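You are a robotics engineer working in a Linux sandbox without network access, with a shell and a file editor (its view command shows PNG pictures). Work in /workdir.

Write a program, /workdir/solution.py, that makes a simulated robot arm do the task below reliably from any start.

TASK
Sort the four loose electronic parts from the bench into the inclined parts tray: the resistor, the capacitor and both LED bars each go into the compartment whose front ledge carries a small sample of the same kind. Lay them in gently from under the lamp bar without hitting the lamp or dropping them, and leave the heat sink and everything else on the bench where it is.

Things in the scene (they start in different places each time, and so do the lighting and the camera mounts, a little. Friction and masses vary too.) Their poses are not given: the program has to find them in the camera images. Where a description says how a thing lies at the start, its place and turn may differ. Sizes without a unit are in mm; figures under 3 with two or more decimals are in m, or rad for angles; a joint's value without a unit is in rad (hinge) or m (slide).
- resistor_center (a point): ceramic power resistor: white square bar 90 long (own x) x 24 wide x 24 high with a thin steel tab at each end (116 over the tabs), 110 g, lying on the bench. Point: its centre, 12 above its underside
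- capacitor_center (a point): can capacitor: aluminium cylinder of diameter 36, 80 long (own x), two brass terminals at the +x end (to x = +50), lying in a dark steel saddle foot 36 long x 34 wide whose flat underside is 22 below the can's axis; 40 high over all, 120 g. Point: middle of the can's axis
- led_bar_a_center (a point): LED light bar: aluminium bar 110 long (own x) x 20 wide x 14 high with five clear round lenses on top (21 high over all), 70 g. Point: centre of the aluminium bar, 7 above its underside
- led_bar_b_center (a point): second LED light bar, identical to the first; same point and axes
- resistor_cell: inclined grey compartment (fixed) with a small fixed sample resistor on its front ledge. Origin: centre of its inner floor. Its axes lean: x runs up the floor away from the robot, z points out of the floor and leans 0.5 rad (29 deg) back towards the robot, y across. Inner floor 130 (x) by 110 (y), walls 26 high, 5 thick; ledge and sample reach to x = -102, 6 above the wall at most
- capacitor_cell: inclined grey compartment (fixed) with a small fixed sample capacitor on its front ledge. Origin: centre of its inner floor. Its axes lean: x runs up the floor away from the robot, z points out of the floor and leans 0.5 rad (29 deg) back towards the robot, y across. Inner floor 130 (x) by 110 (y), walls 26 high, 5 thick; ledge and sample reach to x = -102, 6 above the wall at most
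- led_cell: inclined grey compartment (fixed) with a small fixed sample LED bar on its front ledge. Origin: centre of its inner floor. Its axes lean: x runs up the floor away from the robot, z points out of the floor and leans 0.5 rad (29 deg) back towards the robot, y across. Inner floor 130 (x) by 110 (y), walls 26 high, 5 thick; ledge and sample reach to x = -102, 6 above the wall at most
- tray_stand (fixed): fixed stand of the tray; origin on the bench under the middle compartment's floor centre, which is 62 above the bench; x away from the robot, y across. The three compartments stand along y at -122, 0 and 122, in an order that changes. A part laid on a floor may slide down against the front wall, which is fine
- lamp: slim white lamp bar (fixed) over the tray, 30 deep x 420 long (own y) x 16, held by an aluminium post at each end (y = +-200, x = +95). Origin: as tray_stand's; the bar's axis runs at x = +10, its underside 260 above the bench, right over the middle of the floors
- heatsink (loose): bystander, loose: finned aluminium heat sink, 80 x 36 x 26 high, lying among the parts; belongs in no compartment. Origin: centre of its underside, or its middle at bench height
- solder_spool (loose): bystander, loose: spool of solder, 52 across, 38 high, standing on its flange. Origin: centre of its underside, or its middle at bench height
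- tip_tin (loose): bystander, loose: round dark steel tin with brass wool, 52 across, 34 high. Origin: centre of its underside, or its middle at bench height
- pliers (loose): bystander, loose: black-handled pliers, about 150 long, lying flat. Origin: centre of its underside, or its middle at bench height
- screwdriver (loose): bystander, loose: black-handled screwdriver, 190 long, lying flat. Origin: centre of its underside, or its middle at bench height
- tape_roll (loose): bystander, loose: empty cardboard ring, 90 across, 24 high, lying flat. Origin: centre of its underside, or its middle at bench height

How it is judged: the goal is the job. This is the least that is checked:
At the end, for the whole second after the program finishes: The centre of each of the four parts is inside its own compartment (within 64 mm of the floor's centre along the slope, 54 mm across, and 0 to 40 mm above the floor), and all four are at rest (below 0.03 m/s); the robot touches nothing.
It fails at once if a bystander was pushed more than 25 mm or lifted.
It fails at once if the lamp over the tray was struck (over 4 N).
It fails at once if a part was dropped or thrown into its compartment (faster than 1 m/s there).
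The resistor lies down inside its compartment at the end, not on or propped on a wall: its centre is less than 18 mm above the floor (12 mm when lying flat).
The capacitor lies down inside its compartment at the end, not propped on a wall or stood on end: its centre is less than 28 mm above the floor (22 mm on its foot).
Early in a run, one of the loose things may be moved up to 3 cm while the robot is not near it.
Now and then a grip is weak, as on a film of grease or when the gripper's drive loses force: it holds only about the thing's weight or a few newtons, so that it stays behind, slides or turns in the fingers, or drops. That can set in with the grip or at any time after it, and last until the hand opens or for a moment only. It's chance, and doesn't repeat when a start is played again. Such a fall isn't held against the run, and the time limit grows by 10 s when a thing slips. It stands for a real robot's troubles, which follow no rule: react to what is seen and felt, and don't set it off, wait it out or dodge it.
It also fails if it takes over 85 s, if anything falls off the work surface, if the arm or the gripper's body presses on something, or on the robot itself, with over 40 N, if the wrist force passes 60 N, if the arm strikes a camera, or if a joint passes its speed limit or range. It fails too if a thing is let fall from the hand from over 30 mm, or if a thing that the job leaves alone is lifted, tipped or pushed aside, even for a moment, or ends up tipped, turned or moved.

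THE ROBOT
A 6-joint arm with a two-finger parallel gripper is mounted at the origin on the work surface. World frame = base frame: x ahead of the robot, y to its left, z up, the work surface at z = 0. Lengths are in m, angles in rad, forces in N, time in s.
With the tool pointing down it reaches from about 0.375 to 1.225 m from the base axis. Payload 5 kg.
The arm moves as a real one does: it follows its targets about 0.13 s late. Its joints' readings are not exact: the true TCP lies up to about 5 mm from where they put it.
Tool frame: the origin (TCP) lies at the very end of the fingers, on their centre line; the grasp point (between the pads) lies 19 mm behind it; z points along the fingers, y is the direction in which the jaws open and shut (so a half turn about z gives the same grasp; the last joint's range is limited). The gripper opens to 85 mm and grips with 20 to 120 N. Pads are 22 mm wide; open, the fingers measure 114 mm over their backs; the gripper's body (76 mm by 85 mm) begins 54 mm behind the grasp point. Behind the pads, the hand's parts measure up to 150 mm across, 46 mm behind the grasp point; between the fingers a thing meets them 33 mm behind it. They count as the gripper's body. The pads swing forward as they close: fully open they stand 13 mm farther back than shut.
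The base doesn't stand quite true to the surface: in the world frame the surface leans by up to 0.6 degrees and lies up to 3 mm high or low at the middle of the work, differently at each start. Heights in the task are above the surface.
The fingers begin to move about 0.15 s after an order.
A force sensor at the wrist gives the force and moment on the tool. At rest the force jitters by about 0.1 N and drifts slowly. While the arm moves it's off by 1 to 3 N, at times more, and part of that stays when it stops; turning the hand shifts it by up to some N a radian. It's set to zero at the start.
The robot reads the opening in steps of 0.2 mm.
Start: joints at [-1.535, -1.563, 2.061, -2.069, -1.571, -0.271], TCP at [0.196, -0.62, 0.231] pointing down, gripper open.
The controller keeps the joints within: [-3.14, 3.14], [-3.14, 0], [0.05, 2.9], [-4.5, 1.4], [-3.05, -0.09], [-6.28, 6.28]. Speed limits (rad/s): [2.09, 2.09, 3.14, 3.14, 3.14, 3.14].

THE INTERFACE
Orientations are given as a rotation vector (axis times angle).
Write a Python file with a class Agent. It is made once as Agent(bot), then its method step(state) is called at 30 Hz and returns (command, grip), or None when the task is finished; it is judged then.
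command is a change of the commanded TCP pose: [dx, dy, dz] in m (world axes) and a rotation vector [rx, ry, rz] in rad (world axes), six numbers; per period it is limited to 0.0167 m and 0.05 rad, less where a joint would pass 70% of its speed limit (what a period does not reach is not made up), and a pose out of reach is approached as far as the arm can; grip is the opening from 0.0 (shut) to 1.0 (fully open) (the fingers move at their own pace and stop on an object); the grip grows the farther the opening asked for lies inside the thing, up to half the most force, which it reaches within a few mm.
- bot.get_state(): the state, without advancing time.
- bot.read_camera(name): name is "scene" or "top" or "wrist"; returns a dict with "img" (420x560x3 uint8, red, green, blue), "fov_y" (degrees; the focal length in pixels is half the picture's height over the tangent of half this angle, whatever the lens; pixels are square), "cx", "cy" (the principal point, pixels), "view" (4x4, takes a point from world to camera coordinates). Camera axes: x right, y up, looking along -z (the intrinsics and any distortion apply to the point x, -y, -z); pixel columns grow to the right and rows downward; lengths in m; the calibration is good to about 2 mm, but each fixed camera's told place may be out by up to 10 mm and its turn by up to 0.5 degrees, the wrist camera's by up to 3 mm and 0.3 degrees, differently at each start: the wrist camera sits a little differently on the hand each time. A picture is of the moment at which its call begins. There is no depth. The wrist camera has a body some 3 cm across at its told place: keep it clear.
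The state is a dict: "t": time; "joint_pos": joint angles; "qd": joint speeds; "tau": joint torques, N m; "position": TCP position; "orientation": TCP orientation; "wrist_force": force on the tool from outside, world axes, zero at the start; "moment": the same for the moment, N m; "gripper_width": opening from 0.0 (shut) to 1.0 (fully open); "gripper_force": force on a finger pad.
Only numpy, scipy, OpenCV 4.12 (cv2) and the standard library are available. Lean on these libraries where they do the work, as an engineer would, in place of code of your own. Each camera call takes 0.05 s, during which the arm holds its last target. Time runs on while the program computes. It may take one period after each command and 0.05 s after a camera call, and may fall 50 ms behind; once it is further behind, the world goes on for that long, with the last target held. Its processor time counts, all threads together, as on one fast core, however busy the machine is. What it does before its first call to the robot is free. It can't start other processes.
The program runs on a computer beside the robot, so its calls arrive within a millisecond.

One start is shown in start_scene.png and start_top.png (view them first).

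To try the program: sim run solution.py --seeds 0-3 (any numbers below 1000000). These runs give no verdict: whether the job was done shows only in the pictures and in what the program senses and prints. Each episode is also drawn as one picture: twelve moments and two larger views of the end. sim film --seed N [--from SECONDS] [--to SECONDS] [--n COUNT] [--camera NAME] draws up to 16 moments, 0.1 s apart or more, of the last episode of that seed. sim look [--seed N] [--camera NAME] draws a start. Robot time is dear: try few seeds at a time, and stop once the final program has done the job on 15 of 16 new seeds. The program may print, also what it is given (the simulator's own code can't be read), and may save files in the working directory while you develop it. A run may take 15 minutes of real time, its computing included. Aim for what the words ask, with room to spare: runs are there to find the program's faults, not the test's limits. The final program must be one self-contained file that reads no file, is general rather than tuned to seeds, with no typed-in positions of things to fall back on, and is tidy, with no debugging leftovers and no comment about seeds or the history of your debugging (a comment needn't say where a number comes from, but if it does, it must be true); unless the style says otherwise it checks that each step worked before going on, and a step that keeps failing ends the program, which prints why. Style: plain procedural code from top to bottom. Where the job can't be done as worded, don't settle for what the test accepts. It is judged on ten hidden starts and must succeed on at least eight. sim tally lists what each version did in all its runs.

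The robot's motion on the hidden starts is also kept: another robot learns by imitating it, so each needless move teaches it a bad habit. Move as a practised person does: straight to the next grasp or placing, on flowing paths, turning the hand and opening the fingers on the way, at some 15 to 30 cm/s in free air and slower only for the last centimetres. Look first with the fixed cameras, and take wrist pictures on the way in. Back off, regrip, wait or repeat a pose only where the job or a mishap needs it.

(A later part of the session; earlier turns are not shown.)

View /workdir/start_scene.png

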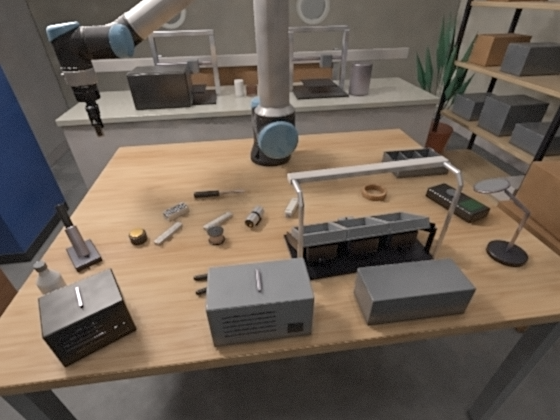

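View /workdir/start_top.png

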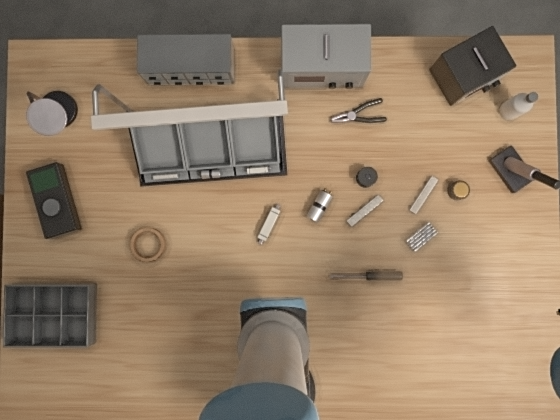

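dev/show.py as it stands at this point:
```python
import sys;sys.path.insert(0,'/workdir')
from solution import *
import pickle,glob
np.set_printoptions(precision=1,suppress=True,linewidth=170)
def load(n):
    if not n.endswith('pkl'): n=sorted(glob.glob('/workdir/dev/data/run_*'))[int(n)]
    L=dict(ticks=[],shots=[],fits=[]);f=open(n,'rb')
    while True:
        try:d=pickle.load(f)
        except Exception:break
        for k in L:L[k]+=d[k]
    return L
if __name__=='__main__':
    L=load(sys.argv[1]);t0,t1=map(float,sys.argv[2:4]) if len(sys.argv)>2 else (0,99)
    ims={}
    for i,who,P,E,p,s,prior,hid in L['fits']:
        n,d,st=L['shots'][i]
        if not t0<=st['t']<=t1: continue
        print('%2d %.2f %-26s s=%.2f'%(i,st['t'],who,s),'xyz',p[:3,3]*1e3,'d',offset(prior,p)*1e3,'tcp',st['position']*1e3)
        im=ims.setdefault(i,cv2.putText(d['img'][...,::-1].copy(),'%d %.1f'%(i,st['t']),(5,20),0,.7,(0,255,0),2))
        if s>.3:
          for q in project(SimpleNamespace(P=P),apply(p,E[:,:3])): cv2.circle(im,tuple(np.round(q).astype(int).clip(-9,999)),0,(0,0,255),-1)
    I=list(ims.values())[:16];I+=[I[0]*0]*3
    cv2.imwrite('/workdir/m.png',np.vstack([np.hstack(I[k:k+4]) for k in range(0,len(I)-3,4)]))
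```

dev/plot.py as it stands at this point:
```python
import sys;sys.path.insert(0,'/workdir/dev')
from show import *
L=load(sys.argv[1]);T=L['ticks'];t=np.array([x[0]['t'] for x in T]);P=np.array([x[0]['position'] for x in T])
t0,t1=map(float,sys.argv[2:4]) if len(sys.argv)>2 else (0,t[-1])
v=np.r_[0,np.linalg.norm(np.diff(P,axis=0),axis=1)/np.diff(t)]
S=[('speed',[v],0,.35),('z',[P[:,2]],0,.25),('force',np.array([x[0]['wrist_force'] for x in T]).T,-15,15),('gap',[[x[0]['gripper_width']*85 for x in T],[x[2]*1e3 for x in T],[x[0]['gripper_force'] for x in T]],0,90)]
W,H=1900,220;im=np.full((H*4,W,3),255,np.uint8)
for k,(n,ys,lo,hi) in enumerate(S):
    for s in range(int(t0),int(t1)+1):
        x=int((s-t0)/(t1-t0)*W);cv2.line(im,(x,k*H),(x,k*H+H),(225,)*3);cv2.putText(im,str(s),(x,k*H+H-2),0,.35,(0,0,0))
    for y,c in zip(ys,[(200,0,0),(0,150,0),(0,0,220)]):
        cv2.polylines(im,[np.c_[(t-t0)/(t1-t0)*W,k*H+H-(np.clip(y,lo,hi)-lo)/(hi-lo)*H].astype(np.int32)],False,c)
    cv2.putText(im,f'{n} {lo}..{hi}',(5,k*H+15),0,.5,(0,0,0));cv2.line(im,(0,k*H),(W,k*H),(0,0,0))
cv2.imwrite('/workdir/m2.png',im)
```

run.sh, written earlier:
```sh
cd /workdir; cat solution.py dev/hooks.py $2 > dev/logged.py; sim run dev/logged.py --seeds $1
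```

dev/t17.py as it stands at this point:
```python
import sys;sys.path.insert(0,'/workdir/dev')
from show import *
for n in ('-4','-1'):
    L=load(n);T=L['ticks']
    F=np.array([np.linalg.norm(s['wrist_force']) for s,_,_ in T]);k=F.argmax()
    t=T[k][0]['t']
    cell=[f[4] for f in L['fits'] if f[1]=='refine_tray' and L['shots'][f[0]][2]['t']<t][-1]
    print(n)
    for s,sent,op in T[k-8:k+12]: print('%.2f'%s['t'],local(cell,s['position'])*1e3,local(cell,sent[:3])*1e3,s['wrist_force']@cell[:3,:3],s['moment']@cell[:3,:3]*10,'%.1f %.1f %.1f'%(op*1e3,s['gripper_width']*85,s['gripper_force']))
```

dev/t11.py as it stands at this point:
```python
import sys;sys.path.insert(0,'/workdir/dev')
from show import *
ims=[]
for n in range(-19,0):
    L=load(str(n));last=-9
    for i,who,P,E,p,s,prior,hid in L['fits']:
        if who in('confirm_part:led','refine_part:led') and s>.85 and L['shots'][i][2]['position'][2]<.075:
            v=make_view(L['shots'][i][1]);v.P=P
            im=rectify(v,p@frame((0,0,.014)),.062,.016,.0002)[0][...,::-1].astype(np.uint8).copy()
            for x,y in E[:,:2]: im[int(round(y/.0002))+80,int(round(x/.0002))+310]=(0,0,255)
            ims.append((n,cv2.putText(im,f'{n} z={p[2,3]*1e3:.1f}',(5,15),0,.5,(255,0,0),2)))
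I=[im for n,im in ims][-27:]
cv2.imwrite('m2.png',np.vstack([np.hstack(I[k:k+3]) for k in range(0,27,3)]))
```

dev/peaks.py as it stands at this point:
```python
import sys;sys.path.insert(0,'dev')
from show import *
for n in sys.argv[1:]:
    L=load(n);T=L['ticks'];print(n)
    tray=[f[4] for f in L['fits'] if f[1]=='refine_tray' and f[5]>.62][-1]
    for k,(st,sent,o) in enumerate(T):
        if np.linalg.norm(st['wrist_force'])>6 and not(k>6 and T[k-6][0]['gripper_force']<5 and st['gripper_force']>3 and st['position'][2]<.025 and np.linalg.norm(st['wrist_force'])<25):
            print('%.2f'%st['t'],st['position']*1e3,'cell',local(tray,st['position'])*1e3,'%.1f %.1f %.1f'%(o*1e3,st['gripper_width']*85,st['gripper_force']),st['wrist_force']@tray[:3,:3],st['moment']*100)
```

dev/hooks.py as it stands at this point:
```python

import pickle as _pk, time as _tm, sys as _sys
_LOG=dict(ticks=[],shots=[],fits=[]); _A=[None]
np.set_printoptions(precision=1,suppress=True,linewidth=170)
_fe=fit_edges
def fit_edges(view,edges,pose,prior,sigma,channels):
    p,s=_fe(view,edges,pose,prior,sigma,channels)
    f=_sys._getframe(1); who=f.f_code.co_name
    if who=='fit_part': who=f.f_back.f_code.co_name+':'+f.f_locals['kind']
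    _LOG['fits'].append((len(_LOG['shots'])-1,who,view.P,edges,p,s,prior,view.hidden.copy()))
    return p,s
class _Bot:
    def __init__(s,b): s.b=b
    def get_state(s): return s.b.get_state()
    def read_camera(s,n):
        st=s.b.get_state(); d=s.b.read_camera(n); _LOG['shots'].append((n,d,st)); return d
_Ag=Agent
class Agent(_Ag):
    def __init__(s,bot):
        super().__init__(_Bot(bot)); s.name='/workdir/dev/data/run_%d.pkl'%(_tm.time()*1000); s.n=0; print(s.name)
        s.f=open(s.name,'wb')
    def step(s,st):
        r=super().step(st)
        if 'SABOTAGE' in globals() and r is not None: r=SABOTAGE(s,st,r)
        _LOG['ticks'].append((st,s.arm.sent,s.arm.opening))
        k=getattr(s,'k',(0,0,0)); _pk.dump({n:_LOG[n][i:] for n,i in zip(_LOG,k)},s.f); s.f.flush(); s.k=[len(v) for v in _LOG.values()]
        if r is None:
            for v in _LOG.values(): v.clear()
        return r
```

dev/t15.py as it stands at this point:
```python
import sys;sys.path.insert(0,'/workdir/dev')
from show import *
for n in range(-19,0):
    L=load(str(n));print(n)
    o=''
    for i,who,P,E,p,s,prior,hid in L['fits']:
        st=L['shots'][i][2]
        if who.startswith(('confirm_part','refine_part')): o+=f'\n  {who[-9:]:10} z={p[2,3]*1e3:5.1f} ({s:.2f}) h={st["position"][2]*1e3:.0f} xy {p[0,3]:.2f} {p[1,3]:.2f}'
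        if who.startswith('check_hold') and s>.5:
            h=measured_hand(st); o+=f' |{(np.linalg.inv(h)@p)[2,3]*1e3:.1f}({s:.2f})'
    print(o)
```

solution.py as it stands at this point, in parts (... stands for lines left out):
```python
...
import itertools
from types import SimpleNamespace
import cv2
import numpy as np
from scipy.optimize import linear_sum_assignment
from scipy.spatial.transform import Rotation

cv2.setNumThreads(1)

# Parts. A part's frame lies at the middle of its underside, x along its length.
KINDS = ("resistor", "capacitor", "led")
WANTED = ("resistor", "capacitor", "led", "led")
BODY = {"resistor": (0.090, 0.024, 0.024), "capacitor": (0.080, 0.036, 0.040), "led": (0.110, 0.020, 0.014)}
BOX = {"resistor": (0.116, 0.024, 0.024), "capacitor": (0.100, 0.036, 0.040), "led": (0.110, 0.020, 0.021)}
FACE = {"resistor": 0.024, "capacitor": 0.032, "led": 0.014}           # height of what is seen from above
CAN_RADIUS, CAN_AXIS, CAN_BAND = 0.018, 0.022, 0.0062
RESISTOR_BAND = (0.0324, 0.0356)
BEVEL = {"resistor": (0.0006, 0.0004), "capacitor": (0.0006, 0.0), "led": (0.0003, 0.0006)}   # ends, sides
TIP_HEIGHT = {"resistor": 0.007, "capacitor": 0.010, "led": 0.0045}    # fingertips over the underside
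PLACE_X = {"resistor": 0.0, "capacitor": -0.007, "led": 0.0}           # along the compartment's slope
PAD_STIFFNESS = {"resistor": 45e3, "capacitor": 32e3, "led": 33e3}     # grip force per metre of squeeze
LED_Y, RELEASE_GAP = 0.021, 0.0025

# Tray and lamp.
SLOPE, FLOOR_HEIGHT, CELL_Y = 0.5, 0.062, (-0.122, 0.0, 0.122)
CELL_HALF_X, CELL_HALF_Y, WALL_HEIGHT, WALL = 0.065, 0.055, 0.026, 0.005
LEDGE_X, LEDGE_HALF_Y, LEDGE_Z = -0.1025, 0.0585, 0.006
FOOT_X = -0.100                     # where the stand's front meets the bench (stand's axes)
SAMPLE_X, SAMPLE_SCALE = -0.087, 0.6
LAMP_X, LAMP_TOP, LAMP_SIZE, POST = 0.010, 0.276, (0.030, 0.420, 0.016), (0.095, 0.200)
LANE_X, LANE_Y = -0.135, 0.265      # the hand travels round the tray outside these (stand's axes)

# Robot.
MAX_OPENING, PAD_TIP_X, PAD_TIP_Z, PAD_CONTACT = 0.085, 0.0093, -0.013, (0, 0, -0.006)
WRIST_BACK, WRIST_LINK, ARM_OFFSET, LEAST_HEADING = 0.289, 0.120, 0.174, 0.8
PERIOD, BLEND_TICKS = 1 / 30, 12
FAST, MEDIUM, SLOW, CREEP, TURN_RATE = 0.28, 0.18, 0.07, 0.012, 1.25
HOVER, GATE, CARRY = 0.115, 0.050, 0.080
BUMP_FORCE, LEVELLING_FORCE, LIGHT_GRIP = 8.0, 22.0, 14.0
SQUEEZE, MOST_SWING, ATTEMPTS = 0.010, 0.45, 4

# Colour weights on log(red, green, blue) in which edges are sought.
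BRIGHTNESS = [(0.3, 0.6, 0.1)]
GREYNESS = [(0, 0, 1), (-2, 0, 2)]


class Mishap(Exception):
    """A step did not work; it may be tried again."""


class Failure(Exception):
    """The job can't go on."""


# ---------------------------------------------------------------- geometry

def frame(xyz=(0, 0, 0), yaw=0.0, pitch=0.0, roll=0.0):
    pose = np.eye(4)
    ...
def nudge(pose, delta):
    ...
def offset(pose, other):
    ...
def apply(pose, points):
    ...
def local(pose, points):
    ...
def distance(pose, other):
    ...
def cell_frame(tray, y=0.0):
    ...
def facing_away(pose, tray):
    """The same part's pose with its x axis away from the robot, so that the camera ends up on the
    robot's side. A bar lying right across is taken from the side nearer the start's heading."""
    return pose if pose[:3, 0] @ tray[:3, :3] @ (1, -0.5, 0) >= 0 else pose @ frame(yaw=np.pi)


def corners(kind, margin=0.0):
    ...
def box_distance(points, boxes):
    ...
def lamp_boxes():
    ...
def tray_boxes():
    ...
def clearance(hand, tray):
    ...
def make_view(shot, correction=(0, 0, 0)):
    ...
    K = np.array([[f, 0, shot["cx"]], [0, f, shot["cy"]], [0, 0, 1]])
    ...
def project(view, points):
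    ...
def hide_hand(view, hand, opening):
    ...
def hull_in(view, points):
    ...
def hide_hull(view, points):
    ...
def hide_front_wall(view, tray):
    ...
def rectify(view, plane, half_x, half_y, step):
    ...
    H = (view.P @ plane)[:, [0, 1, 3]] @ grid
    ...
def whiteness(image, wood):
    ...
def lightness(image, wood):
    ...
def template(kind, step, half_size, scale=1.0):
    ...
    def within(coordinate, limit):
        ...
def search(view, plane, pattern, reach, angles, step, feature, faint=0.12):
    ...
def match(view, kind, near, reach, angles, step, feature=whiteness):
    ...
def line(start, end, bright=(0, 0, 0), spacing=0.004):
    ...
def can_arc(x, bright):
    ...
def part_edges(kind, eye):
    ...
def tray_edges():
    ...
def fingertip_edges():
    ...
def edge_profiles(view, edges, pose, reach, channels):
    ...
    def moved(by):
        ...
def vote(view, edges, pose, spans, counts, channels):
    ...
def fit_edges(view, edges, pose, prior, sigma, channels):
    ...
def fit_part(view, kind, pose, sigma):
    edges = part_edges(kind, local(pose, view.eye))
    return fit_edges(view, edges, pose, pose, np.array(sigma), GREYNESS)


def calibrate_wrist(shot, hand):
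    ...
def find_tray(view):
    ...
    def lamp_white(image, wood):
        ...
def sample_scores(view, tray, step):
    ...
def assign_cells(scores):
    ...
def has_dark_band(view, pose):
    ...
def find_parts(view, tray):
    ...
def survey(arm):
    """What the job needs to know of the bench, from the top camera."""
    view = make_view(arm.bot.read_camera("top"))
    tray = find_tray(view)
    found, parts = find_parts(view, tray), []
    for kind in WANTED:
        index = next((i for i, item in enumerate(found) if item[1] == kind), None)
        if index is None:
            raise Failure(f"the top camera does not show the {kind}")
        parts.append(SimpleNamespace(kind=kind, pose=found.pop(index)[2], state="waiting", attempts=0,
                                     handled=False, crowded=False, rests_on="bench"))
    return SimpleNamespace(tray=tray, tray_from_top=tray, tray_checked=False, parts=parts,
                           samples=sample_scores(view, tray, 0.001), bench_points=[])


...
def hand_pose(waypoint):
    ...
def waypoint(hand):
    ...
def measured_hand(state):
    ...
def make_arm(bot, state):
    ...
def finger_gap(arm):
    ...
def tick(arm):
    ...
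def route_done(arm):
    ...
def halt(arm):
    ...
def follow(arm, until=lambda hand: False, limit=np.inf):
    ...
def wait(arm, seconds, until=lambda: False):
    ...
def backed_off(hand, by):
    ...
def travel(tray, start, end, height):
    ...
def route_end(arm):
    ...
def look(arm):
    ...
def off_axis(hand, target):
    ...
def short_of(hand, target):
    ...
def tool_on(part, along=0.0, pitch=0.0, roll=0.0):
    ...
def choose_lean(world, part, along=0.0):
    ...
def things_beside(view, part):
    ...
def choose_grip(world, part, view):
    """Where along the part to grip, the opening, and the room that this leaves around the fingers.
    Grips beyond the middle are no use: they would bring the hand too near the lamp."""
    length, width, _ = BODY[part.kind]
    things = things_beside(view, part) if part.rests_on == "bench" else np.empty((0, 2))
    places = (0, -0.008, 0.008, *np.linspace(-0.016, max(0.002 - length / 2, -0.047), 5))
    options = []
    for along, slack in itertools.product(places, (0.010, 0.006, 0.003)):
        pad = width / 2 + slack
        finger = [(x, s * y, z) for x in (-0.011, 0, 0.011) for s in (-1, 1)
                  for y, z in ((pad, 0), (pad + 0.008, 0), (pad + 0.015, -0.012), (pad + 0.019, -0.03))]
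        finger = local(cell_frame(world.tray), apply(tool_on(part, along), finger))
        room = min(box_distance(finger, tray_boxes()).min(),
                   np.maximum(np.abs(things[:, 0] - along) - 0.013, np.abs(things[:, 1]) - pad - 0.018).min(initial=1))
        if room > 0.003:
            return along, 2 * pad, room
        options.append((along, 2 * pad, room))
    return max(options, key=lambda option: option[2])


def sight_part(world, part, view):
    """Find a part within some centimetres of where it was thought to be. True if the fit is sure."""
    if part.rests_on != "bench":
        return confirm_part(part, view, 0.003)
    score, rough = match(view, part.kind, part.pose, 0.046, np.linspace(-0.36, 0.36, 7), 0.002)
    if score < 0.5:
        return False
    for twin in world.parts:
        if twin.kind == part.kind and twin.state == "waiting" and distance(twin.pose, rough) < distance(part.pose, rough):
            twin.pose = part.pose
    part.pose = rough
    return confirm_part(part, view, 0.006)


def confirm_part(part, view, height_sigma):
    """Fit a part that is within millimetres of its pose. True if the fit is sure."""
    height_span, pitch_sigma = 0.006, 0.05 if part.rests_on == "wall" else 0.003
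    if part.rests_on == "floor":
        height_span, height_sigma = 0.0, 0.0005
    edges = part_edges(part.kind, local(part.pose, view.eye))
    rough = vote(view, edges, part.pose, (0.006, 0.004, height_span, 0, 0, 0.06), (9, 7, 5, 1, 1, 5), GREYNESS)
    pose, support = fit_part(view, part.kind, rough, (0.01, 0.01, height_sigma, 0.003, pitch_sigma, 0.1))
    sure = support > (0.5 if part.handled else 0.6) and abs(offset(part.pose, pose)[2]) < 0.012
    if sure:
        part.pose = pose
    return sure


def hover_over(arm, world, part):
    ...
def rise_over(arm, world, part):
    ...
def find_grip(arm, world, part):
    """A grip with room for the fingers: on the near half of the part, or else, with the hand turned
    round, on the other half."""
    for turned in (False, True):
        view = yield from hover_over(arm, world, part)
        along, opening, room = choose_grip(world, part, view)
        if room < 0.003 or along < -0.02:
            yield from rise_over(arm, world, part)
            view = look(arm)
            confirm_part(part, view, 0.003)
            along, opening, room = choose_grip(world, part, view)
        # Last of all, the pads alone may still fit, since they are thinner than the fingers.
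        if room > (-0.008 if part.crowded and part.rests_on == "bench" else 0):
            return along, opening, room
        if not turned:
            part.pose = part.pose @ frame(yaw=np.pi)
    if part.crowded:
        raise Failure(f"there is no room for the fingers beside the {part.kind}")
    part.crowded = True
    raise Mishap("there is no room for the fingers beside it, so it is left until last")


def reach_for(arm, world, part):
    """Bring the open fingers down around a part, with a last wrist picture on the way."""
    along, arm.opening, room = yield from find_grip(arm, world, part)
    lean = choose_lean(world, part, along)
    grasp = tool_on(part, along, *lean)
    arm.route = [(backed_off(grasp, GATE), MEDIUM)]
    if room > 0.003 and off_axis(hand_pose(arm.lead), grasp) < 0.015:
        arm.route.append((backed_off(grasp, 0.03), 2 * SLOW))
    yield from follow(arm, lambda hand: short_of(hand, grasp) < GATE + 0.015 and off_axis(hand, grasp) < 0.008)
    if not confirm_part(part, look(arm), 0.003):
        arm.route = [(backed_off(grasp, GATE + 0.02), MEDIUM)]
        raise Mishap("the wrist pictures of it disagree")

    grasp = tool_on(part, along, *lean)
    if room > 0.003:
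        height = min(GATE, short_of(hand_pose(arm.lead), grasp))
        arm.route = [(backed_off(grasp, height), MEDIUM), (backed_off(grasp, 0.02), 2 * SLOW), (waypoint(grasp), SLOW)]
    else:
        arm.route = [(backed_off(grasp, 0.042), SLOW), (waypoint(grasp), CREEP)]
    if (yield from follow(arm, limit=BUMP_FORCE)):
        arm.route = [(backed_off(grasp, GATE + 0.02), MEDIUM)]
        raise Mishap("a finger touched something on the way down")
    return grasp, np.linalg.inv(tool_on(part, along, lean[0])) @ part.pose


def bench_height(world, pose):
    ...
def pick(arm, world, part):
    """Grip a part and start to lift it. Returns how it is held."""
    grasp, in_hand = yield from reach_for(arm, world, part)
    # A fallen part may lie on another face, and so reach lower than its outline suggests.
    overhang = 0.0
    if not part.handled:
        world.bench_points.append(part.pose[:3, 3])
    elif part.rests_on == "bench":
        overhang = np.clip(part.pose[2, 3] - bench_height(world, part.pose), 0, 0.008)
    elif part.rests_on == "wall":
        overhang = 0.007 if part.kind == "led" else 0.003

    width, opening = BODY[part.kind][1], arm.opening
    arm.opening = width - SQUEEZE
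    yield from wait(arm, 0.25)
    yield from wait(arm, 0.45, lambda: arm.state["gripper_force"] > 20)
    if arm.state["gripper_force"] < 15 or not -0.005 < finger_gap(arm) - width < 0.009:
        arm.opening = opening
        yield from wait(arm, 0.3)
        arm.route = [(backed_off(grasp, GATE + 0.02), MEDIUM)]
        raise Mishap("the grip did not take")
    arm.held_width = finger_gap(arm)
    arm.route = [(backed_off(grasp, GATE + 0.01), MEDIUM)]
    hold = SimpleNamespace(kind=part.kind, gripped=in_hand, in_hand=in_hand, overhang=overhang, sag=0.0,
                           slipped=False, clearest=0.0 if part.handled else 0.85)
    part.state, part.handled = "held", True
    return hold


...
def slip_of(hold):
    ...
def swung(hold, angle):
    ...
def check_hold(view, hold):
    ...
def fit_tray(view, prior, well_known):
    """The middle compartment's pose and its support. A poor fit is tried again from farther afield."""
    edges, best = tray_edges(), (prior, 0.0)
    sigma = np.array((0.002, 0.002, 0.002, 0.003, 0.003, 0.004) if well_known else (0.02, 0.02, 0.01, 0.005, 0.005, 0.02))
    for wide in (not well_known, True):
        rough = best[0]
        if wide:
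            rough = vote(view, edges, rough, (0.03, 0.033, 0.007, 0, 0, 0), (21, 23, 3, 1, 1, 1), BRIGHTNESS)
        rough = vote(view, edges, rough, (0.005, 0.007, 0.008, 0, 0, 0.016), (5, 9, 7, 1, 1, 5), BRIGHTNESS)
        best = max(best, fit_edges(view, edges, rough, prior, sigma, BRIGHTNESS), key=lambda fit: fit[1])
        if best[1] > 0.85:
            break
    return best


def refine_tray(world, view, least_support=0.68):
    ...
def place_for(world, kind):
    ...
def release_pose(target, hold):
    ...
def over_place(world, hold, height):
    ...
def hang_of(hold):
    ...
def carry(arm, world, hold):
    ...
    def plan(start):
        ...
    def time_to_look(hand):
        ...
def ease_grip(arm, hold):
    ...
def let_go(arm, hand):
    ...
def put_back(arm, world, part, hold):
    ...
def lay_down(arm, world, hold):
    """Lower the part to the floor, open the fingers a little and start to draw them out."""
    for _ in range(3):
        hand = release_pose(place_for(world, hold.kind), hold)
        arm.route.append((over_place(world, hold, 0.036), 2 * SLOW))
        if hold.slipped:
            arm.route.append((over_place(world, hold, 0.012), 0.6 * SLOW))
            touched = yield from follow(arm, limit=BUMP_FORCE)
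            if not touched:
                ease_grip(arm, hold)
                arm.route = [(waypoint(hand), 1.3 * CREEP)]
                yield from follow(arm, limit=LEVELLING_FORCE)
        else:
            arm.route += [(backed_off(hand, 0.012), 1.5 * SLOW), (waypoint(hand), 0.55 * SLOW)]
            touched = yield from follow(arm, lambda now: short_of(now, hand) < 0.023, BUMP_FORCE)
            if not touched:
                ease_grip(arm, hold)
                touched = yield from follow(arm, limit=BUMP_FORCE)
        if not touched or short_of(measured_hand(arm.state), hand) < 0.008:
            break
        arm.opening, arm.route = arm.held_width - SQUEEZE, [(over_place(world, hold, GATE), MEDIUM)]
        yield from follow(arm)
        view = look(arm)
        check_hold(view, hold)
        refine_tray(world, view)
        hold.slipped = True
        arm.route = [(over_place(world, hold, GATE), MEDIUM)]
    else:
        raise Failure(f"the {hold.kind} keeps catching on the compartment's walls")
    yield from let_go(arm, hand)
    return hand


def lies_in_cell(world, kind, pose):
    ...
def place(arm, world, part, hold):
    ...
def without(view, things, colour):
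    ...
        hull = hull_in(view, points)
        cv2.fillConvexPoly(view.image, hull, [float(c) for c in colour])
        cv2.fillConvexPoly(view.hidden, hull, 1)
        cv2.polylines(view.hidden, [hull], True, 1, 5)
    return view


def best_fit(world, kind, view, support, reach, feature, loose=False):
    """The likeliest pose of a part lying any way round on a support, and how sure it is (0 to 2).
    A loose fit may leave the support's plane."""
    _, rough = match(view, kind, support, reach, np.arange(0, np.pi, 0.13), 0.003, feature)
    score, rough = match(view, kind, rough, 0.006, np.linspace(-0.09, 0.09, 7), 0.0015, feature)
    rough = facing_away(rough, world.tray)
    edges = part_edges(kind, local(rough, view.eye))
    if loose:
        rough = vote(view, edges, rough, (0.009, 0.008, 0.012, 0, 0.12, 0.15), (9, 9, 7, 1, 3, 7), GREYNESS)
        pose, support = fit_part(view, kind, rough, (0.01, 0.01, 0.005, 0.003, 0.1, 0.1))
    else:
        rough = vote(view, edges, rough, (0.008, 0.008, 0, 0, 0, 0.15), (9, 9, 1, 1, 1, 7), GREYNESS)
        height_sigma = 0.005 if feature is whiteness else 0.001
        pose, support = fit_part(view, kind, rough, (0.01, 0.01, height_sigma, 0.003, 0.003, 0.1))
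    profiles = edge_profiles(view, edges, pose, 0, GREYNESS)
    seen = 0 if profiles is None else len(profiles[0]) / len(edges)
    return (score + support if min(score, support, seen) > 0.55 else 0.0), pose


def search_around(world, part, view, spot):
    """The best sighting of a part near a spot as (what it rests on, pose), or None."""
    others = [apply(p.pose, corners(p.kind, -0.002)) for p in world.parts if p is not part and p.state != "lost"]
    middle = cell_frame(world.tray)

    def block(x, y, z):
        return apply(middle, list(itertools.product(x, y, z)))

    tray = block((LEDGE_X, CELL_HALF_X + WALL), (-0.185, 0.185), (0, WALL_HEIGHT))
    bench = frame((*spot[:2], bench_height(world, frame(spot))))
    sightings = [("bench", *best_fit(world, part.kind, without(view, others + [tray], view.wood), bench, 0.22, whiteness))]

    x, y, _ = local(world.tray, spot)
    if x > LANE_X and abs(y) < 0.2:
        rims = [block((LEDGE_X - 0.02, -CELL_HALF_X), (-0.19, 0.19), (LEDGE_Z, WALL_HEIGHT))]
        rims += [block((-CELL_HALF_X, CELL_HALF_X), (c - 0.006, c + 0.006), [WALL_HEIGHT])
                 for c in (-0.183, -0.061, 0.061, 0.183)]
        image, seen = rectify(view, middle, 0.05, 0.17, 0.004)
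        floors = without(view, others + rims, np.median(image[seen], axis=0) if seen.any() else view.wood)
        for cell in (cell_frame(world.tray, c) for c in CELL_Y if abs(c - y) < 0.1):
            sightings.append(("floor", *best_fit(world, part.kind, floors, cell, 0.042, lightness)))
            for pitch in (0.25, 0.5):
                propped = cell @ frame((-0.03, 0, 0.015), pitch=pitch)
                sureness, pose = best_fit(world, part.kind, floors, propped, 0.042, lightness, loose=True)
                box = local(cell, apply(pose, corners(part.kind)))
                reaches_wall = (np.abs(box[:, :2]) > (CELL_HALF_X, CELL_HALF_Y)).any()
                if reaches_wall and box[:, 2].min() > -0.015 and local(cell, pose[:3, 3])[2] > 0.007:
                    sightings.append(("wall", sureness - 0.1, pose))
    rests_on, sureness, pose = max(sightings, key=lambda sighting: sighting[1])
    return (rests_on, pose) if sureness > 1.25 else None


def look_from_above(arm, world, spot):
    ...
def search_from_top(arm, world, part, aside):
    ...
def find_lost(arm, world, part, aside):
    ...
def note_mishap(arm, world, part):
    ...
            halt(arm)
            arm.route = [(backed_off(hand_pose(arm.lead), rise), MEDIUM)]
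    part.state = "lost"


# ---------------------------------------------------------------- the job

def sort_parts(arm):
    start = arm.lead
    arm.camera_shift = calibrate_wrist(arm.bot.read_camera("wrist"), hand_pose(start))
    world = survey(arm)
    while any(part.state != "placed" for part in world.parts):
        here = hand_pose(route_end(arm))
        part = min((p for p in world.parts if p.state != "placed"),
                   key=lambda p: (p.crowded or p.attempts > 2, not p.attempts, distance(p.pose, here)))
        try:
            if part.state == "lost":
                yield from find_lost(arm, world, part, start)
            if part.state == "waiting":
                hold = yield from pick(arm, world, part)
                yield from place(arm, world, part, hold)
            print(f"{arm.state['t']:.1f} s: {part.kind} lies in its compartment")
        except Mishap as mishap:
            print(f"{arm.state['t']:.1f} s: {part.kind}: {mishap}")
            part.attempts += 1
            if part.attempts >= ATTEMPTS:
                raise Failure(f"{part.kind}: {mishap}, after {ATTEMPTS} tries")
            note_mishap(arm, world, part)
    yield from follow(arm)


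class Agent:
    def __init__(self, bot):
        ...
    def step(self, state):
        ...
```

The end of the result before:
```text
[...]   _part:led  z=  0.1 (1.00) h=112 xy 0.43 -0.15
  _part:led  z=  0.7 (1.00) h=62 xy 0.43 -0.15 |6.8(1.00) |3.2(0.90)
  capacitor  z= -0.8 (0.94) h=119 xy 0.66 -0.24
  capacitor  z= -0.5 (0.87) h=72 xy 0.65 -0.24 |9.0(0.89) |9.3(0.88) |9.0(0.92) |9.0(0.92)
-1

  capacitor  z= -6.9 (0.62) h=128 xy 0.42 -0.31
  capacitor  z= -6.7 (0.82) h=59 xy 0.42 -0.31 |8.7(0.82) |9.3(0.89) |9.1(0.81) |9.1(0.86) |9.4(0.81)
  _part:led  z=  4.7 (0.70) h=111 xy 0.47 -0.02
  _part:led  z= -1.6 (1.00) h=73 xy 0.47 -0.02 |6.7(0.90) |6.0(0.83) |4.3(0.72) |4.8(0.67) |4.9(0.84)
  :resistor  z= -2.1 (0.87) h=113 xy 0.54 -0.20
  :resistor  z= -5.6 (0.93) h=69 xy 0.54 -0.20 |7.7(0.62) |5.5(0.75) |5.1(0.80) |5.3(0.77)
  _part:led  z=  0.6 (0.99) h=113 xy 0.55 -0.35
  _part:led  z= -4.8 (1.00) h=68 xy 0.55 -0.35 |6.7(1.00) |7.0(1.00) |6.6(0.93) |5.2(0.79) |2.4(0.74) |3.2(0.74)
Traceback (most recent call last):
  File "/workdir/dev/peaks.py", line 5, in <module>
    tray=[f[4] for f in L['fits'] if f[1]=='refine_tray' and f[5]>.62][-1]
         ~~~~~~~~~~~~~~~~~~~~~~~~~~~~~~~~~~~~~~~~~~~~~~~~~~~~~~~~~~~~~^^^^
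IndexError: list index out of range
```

```bash
cd /workdir && sed -i "s/if f\[1\]=='refine_tray'/if f[1] in('refine_tray','fit_tray')/" dev/peaks.py && python3 dev/peaks.py -3 -2 -1; cat > dev/t20.py <<'E'
import sys;sys.path.insert(0,'/workdir/dev')
from show import *
ims=[]
for n in (-3,-2,-1):
    L=load(str(n))
    for i,who,P,E,p,s,prior,hid in L['fits']:
        if who=='confirm_part:led':
            v=make_view(L['shots'][i][1]);v.P=P;eye=local(p,-np.linalg.solve(P[:,:3],P[:,3]))
            im=rectify(v,p@frame((0,0,.014)),.068,.016,.00015)[0][...,::-1].astype(np.uint8).copy()
            for x,y in E[:,:2]: cv2.circle(im,(int(round(x/.00015))+453,int(round(y/.00015))+107),1,(0,0,255),-1)
            ims.append(cv2.putText(im,f'{n} z={p[2,3]*1e3:.1f} eye {eye*1e3}',(5,15),0,.6,(255,0,0),2))
cv2.imwrite('m2.png',np.vstack([np.hstack(ims[k:k+2]) for k in range(0,12,2)]))
E
python3 dev/t20.py
```

View /workdir/m2.png

```text
-3
-2
-1
```

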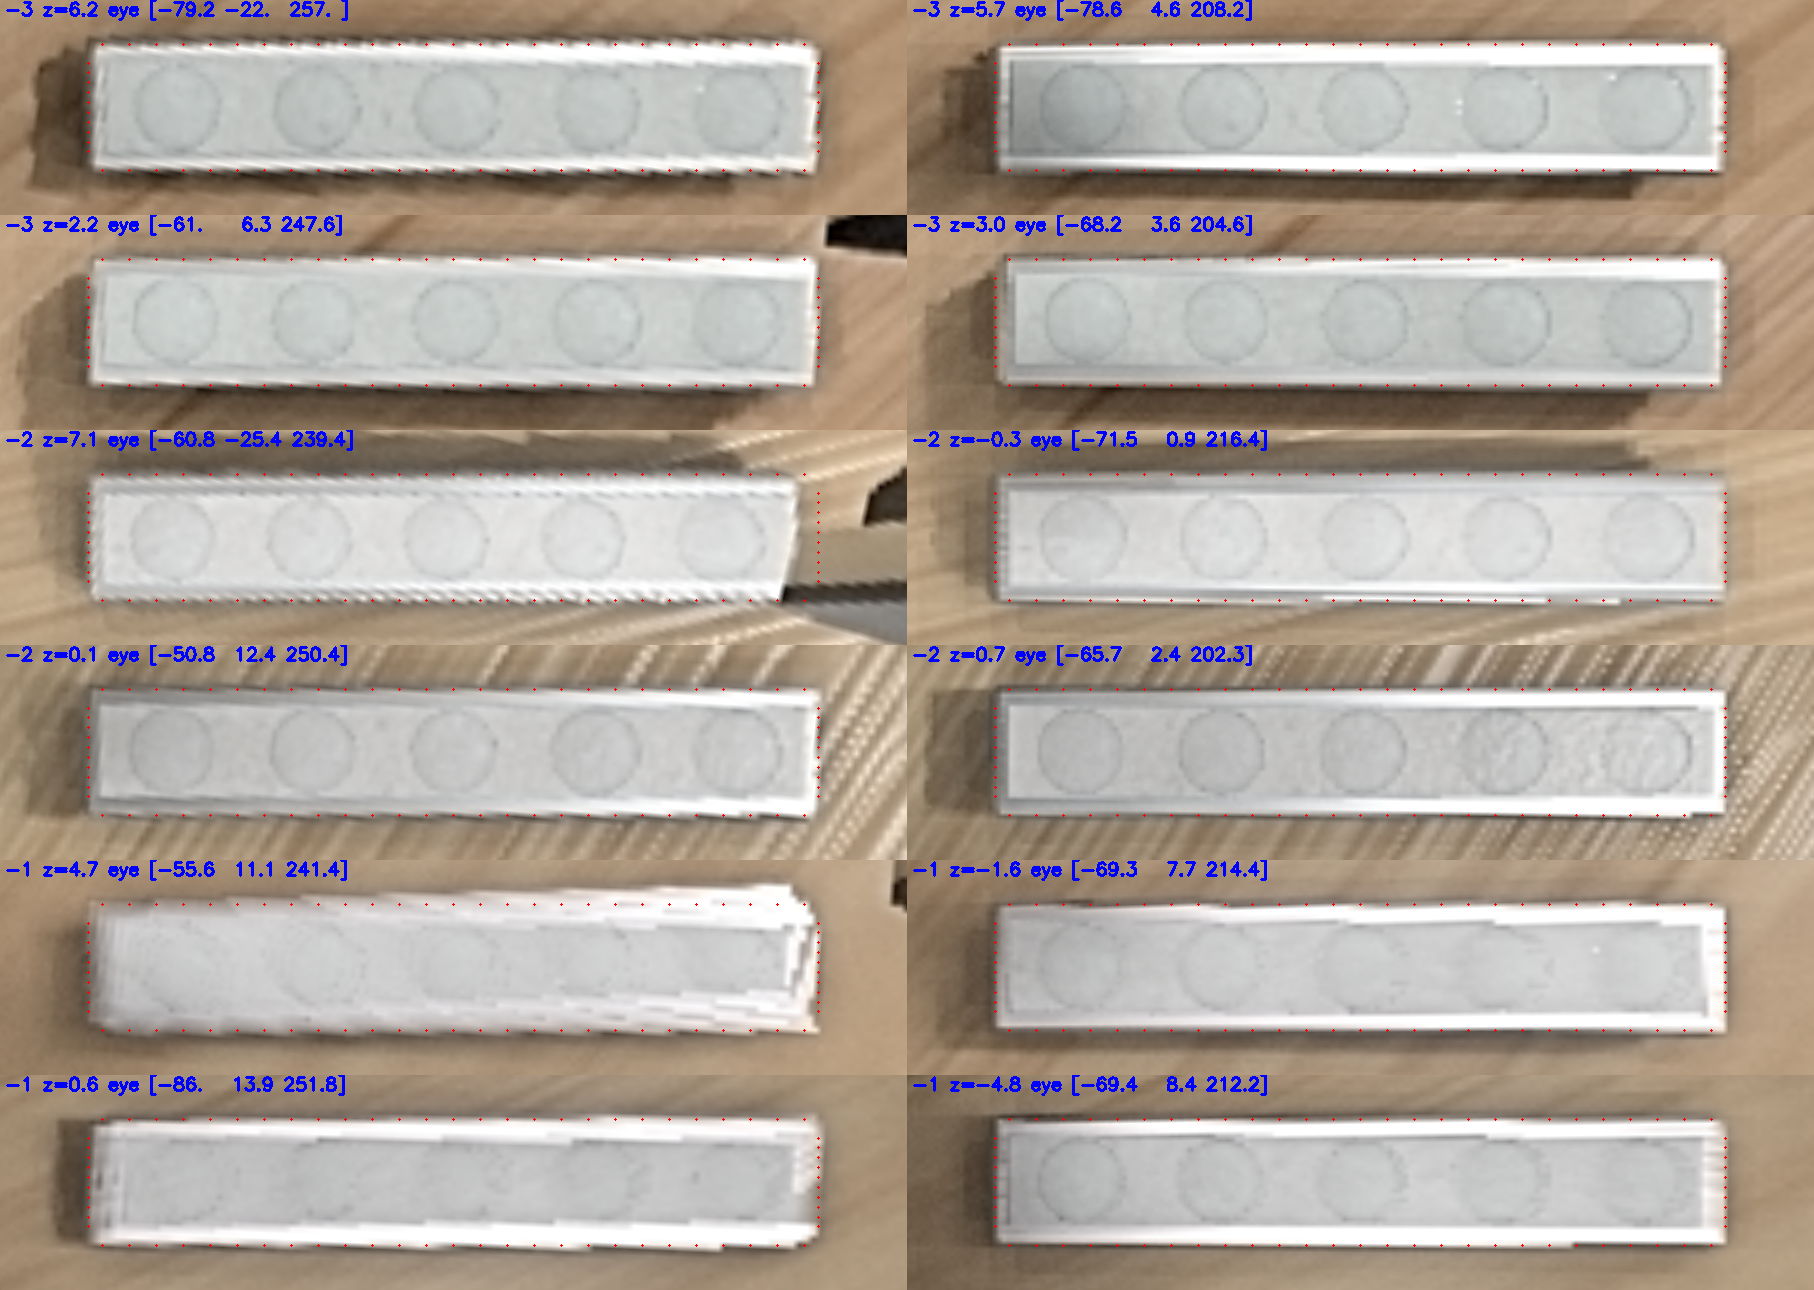

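```bash
cd /workdir && python3 - <<'E'
s=open('solution.py').read()
def rep(a,b):
    global s
    assert s.count(a)==1,(s.count(a),a)
    s=s.replace(a,b)
rep('''    pose, support = fit_part(view, part.kind, rough, (0.01, 0.01, height_sigma, 0.003, pitch_sigma, 0.1))
''','''    sigma = np.array((0.01, 0.01, height_sigma, 0.003, pitch_sigma, 0.1))
    pose, support = fit_edges(view, edges, rough, part.pose, sigma, GREYNESS)
''')
rep("if not confirm_part(part, look(arm), 0.003):","if not confirm_part(part, look(arm), 0.002):")
rep("    return confirm_part(part, view, 0.006)","    return confirm_part(part, view, 0.004)")
open('solution.py','w').write(s)
s=open('dev/hooks.py').read()
rep("    _LOG['fits'].append","    if who=='confirm_part': who+=':'+f.f_locals['part'].kind\n    if who=='fit_tray': who='refine_tray'\n    _LOG['fits'].append")
open('dev/hooks.py','w').write(s)
E
cat > dev/t21.py <<'E'
import sys;sys.path.insert(0,'/workdir/dev')
from show import *
for n in (-22,-21,-18,-14,-9,-8,-6,-3,-2,-1):
    L=load(str(n));last=None;o=''
    for i,who,P,E,p,s,prior,hid in L['fits']:
        st=L['shots'][i][2]
        if who.startswith(('confirm_part','refine_part')) and s>.6:
            v=make_view(L['shots'][i][1]);v.P=P;v.hidden=hid;v.eye=-np.linalg.solve(P[:,:3],P[:,3])
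            first=st['position'][2]>.085
            q=p.copy()
            z=0 if first else last
            q[:3,3]=p[:3,3]+(v.eye-p[:3,3])*(z-p[2,3])/(v.eye[2]-p[2,3])
            part=SimpleNamespace(kind=who.split(':')[1],pose=q,rests_on='bench',handled=False)
            ok=confirm_part(part,v,.004 if first else .002);last=part.pose[2,3]
            o+=(' | '+part.kind[:3] if first else '')+' %.1f>%.1f%s'%(p[2,3]*1e3,last*1e3,'' if ok else '!')
    print(n,o)
E
OMP_NUM_THREADS=1 python3 dev/t21.py; python3 dev/plot.py -1
```

View /workdir/m2.png

```text
-22  | led -4.0>-3.7 -3.5>-3.5 | res -0.4>-0.4 -0.5>-0.4 | cap -2.9>-2.6 -2.3>-2.4 | led -2.4>-2.2 -3.7>-3.3
-21  | cap 1.0>1.0 2.3>1.9 | led 2.0>2.0 2.4>2.4 | res 2.1>2.0 2.3>2.3 | led 1.6>1.5 1.4>1.4
-18  | cap -4.7>-4.4 -4.9>-4.8 | led -4.1>-3.7 -3.5>-3.3 | led -1.8>-1.6 -1.9>-1.8 | res -2.0>-1.8 -2.7>-2.7
-14  | cap 0.7>0.6 1.5>1.7 | led 2.1>2.0 1.9>1.9 | led 34.5>0.0! | led 34.4>0.0! | led 35.5>0.0! | led 2.3>2.1 2.1>2.1 | res 2.4>2.3 2.3>2.3 | res 62.6>0.0! | res 62.3>-0.0! | led 1.7>1.6 1.3>1.3 | led 2.0>1.7 1.4>1.3
-9  | led -1.7>-1.6 -1.7>-1.6 | res 0.4>0.4 0.1>0.1 | cap -2.4>-2.2 -3.0>-3.0 | led -0.0>0.0 -0.5>-0.6
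-8  | res 0.1>0.1 -0.4>-0.4 | cap -3.3>-2.8 -3.1>-2.9 | led -1.7>-1.6 -1.8>-1.8 | led -0.0>0.0 -0.8>-1.0
-6  | cap -3.0>-2.6 -2.9>-2.8 | led -0.8>-0.8 -0.5>-0.4 | led -0.2>-0.2 | led 0.0>0.1 -0.3>-0.4 | res -1.1>-1.0 -1.2>-1.2
-3  | led 6.2>5.8 5.7>5.7 | led 2.2>2.1 3.0>3.0 | cap 2.6>2.2 2.5>2.5 | res 5.3>4.8 5.0>5.0
-2  | res 1.6>1.3 1.8>1.7 | led 7.1>4.4 -0.3>1.8 | led 0.1>0.0 0.7>0.6 | cap -0.8>-0.8 -0.5>-0.5
-1  | cap -6.9>-5.8 -6.7>-6.4 | led 4.7>4.3 -1.6>-0.9 | res -2.1>-1.4 -5.6>-4.5 | led 0.6>0.5 -4.8>-4.1
```

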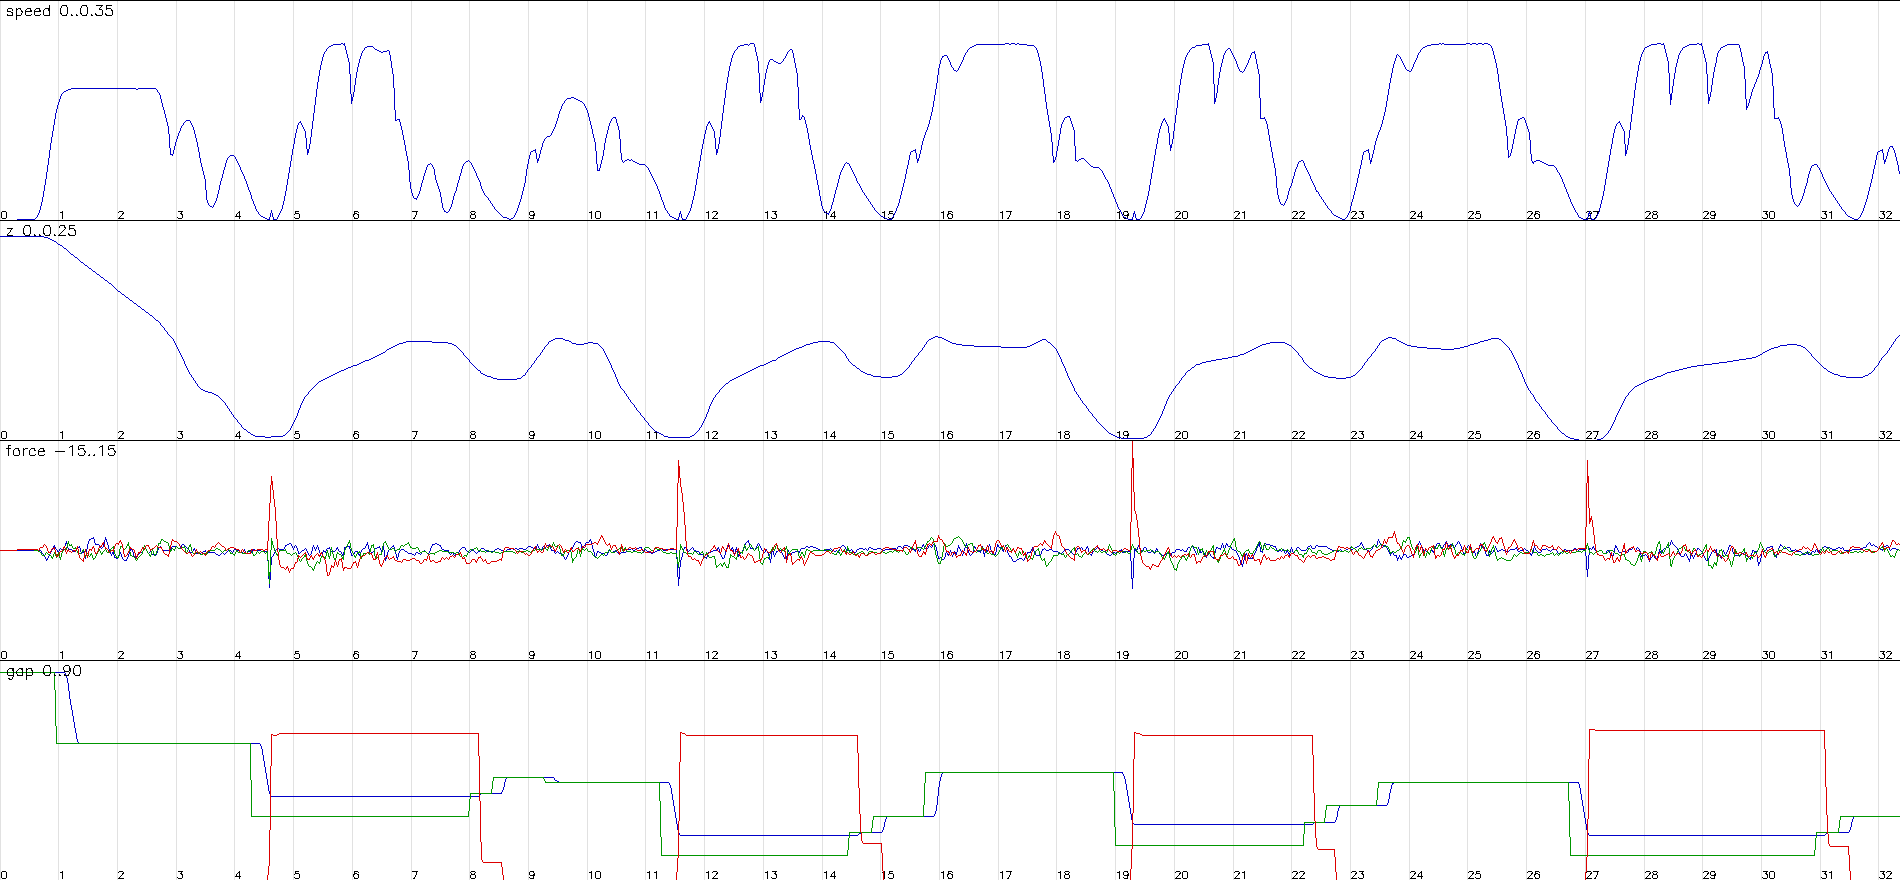

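```bash
cd /workdir && python3 - <<'E'
s=open('solution.py').read()
def rep(a,b):
    global s
    assert s.count(a)==1,(s.count(a),a)
    s=s.replace(a,b)
rep('''    if not confirm_part(part, look(arm), 0.002):
''','''    height_sigma = 0.003 if along > END_GRIP else 0.001     # the hand hides the far end from an end grip
    if not confirm_part(part, look(arm), height_sigma):
''')
rep("if room < 0.003 or along < -0.02:","if room < FINGER_ROOM or along < END_GRIP:")
s=s.replace("room > 0.003","room > FINGER_ROOM")
rep('"capacitor": 32e3','"capacitor": 36e3')
old=s[s.index("# Parts. A part's frame"):s.index("class Mishap")]
rep(old,'''# Parts. A part's frame lies at the middle of its underside, x along its length.
KINDS = ("resistor", "capacitor", "led")
WANTED = ("resistor", "capacitor", "led", "led")
BODY = {"resistor": (0.090, 0.024, 0.024), "capacitor": (0.080, 0.036, 0.040), "led": (0.110, 0.020, 0.014)}
BOX = {"resistor": (0.116, 0.024, 0.024), "capacitor": (0.100, 0.036, 0.040), "led": (0.110, 0.020, 0.021)}
FACE = {"resistor": 0.024, "capacitor": 0.032, "led": 0.014}            # height of what is seen from above
BEVEL = {"resistor": (0.0006, 0.0004), "capacitor": (0.0006, 0.0), "led": (0.0003, 0.0006)}     # ends, sides
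CAN_RADIUS, CAN_AXIS, CAN_BAND = 0.018, 0.022, 0.0062
RESISTOR_BAND = (0.0324, 0.0356)

# Tray and lamp. Ledge and sample are in a compartment's axes; foot, lamp and posts in the stand's.
SLOPE, FLOOR_HEIGHT, CELL_Y = 0.5, 0.062, (-0.122, 0.0, 0.122)
CELL_HALF_X, CELL_HALF_Y, WALL_HEIGHT, WALL = 0.065, 0.055, 0.026, 0.005
LEDGE_X, LEDGE_HALF_Y, LEDGE_Z = -0.1025, 0.0585, 0.006
SAMPLE_X, SAMPLE_SCALE = -0.087, 0.6
FOOT_X = -0.100
LAMP_X, LAMP_TOP, LAMP_SIZE, POST = 0.010, 0.276, (0.030, 0.420, 0.016), (0.095, 0.200)

# Robot.
MAX_OPENING, PAD_TIP_X, PAD_TIP_Z, PAD_CONTACT = 0.085, 0.0093, -0.013, (0, 0, -0.006)
WRIST_BACK, WRIST_LINK, ARM_OFFSET, LEAST_HEADING = 0.289, 0.120, 0.174, 0.8
PERIOD, BLEND_TICKS = 1 / 30, 12

# Moving.
FAST, MEDIUM, SLOW, CREEP, TURN_RATE = 0.28, 0.18, 0.07, 0.012, 1.25    # m/s and rad/s
HOVER, GATE, CARRY = 0.115, 0.050, 0.080    # heights of the first look, the last approach and a carried part
LANE_X, LANE_Y = -0.135, 0.265              # the hand travels round the tray outside these (stand's axes)
BUMP_FORCE, LEVELLING_FORCE = 8.0, 22.0

# Gripping and laying down.
TIP_HEIGHT = {"resistor": 0.007, "capacitor": 0.010, "led": 0.0045}     # fingertips over the underside
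PAD_STIFFNESS = {"resistor": 45e3, "capacitor": 36e3, "led": 33e3}      # grip force per metre of squeeze
PLACE_X = {"resistor": 0.0, "capacitor": -0.007, "led": 0.0}            # along the compartment's slope
LED_Y, RELEASE_GAP = 0.021, 0.0025
SQUEEZE, LIGHT_GRIP, FINGER_ROOM, END_GRIP = 0.010, 14.0, 0.003, -0.02
MOST_SWING, ATTEMPTS = 0.45, 4

# Colour weights on log(red, green, blue) in which edges are sought.
BRIGHTNESS = [(0.3, 0.6, 0.1)]
GREYNESS = [(0, 0, 1), (-2, 0, 2)]


''')
rep('''    sigma = np.array((0.002, 0.002, 0.002, 0.003, 0.003, 0.004) if well_known else (0.02, 0.02, 0.01, 0.005, 0.005, 0.02))
''','''    sigma = (0.002, 0.002, 0.002, 0.003, 0.003, 0.004) if well_known else (0.02, 0.02, 0.01, 0.005, 0.005, 0.02)
''')
rep("sigma = np.array((0.01, 0.01, height_sigma, 0.003, pitch_sigma, 0.1))","sigma = (0.01, 0.01, height_sigma, 0.003, pitch_sigma, 0.1)")
rep("pose, pose, np.array(sigma), GREYNESS","pose, pose, sigma, GREYNESS")
rep('''        if twin.kind == part.kind and twin.state == "waiting" and distance(twin.pose, rough) < distance(part.pose, rough):
            twin.pose = part.pose
''','''        nearer = distance(twin.pose, rough) < distance(part.pose, rough)
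        if nearer and twin.kind == part.kind and twin.state == "waiting":
            twin.pose = part.pose       # the other LED bar was found, so the two swap roles
''')
rep('''    sightings = [("bench", *best_fit(world, part.kind, without(view, others + [tray], view.wood), bench, 0.22, whiteness))]
''','''    bare_bench = without(view, others + [tray], view.wood)
    sightings = [("bench", *best_fit(world, part.kind, bare_bench, bench, 0.22, whiteness))]
''')
rep('''def best_fit(world, kind, view, support, reach, feature, loose=False):
    """The likeliest pose of a part lying any way round on a support, and how sure it is (0 to 2).
    A loose fit may leave the support's plane."""
    _, rough = match(view, kind, support,''','''def best_fit(world, kind, view, plane, reach, feature, loose=False):
    """How sure (0 to 2) the likeliest pose of a part lying any way round on a plane is, and that
    pose. A loose fit may leave the plane."""
    _, rough = match(view, kind, plane,''')
rep('''    """The same part's pose with its x axis away from the robot, so that the camera ends up on the
    robot's side. A bar lying right across is taken from the side nearer the start's heading."""''','''    """The same part's pose with its x axis away from the robot, so that the camera ends up on the
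    robot's side. For a bar lying right across, the axis points to the right."""''')
rep('''    """What the job needs to know of the bench, from the top camera."""
''','''    """What the job needs to know of the bench, from the top camera. A part is waiting, held, lost
    (to be looked for) or placed; once it has been handled, it may no longer lie face up."""
''')
rep('''    """Bring the open fingers down around a part, with a last wrist picture on the way."""''','''    """Bring the open fingers down around a part, with a last wrist picture on the way. Returns the
    hand's pose and the part's pose in it."""''')
rep('''    """Lower the part to the floor, open the fingers a little and start to draw them out."""''','''    """Lower the part to the floor, open the fingers a little and start to draw them out. Returns
    the hand's pose at the release."""''')
rep('''def sort_parts(arm):
''','''def sort_parts(arm):
    """Take the parts nearest first. After a mishap the same part is sought and tried again."""
''')
rep("    slipped=False, clearest=","    slipped=False, clearest=") 
open('solution.py','w').write(s)
E
awk 'length>120{print FILENAME": "FNR": "length}' solution.py; python3 -m pyflakes solution.py 2>&1 | head; python3 - <<'E'
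import re
s=open('/workdir/solution.py').read()
for n in set(re.findall(r'\b[A-Z_]{3,}\b',s))|set(re.findall(r'def (\w+)',s)):
    if len(re.findall(r'\b'+n+r'\b',s))<2: print('once',n)
E
wc -l solution.py; bash dev/run.sh 16-17;  python3 dev/peaks.py -2 -1
```

```text
once TCP
once TM_CCORR
once ZYX
once WARP_INVERSE_MAP
once BORDER_REPLICATE
once __init__
1257 solution.py
seed 16: ran (32.78 s, 0.37 s of it while the program computed)
  peaks (forces smoothed over 0.04 s; joint_speed as a share of its limit): {'wrist_N': 11.09, 'joint_speed': 0.47}
  printed:
    /workdir/dev/data/run_1799223279697.pkl
    9.8 s: capacitor lies in its compartment
    17.8 s: led lies in its compartment
    24.4 s: resistor lies in its compartment
    31.1 s: led lies in its compartment
seed 17: ran (31.62 s, 0.53 s of it while the program computed)
  peaks (forces smoothed over 0.04 s; joint_speed as a share of its limit): {'wrist_N': 10.99, 'joint_speed': 0.51}
  printed:
    /workdir/dev/data/run_1799223279703.pkl
    9.4 s: resistor lies in its compartment
    15.0 s: capacitor lies in its compartment
    22.1 s: led lies in its compartment
    29.9 s: led lies in its compartment
seed 16 drawn, picture: /workdir/pics/film_32_16.png
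seed 17 drawn, picture: /workdir/pics/film_32_17.png
2 run
-2
-1
```

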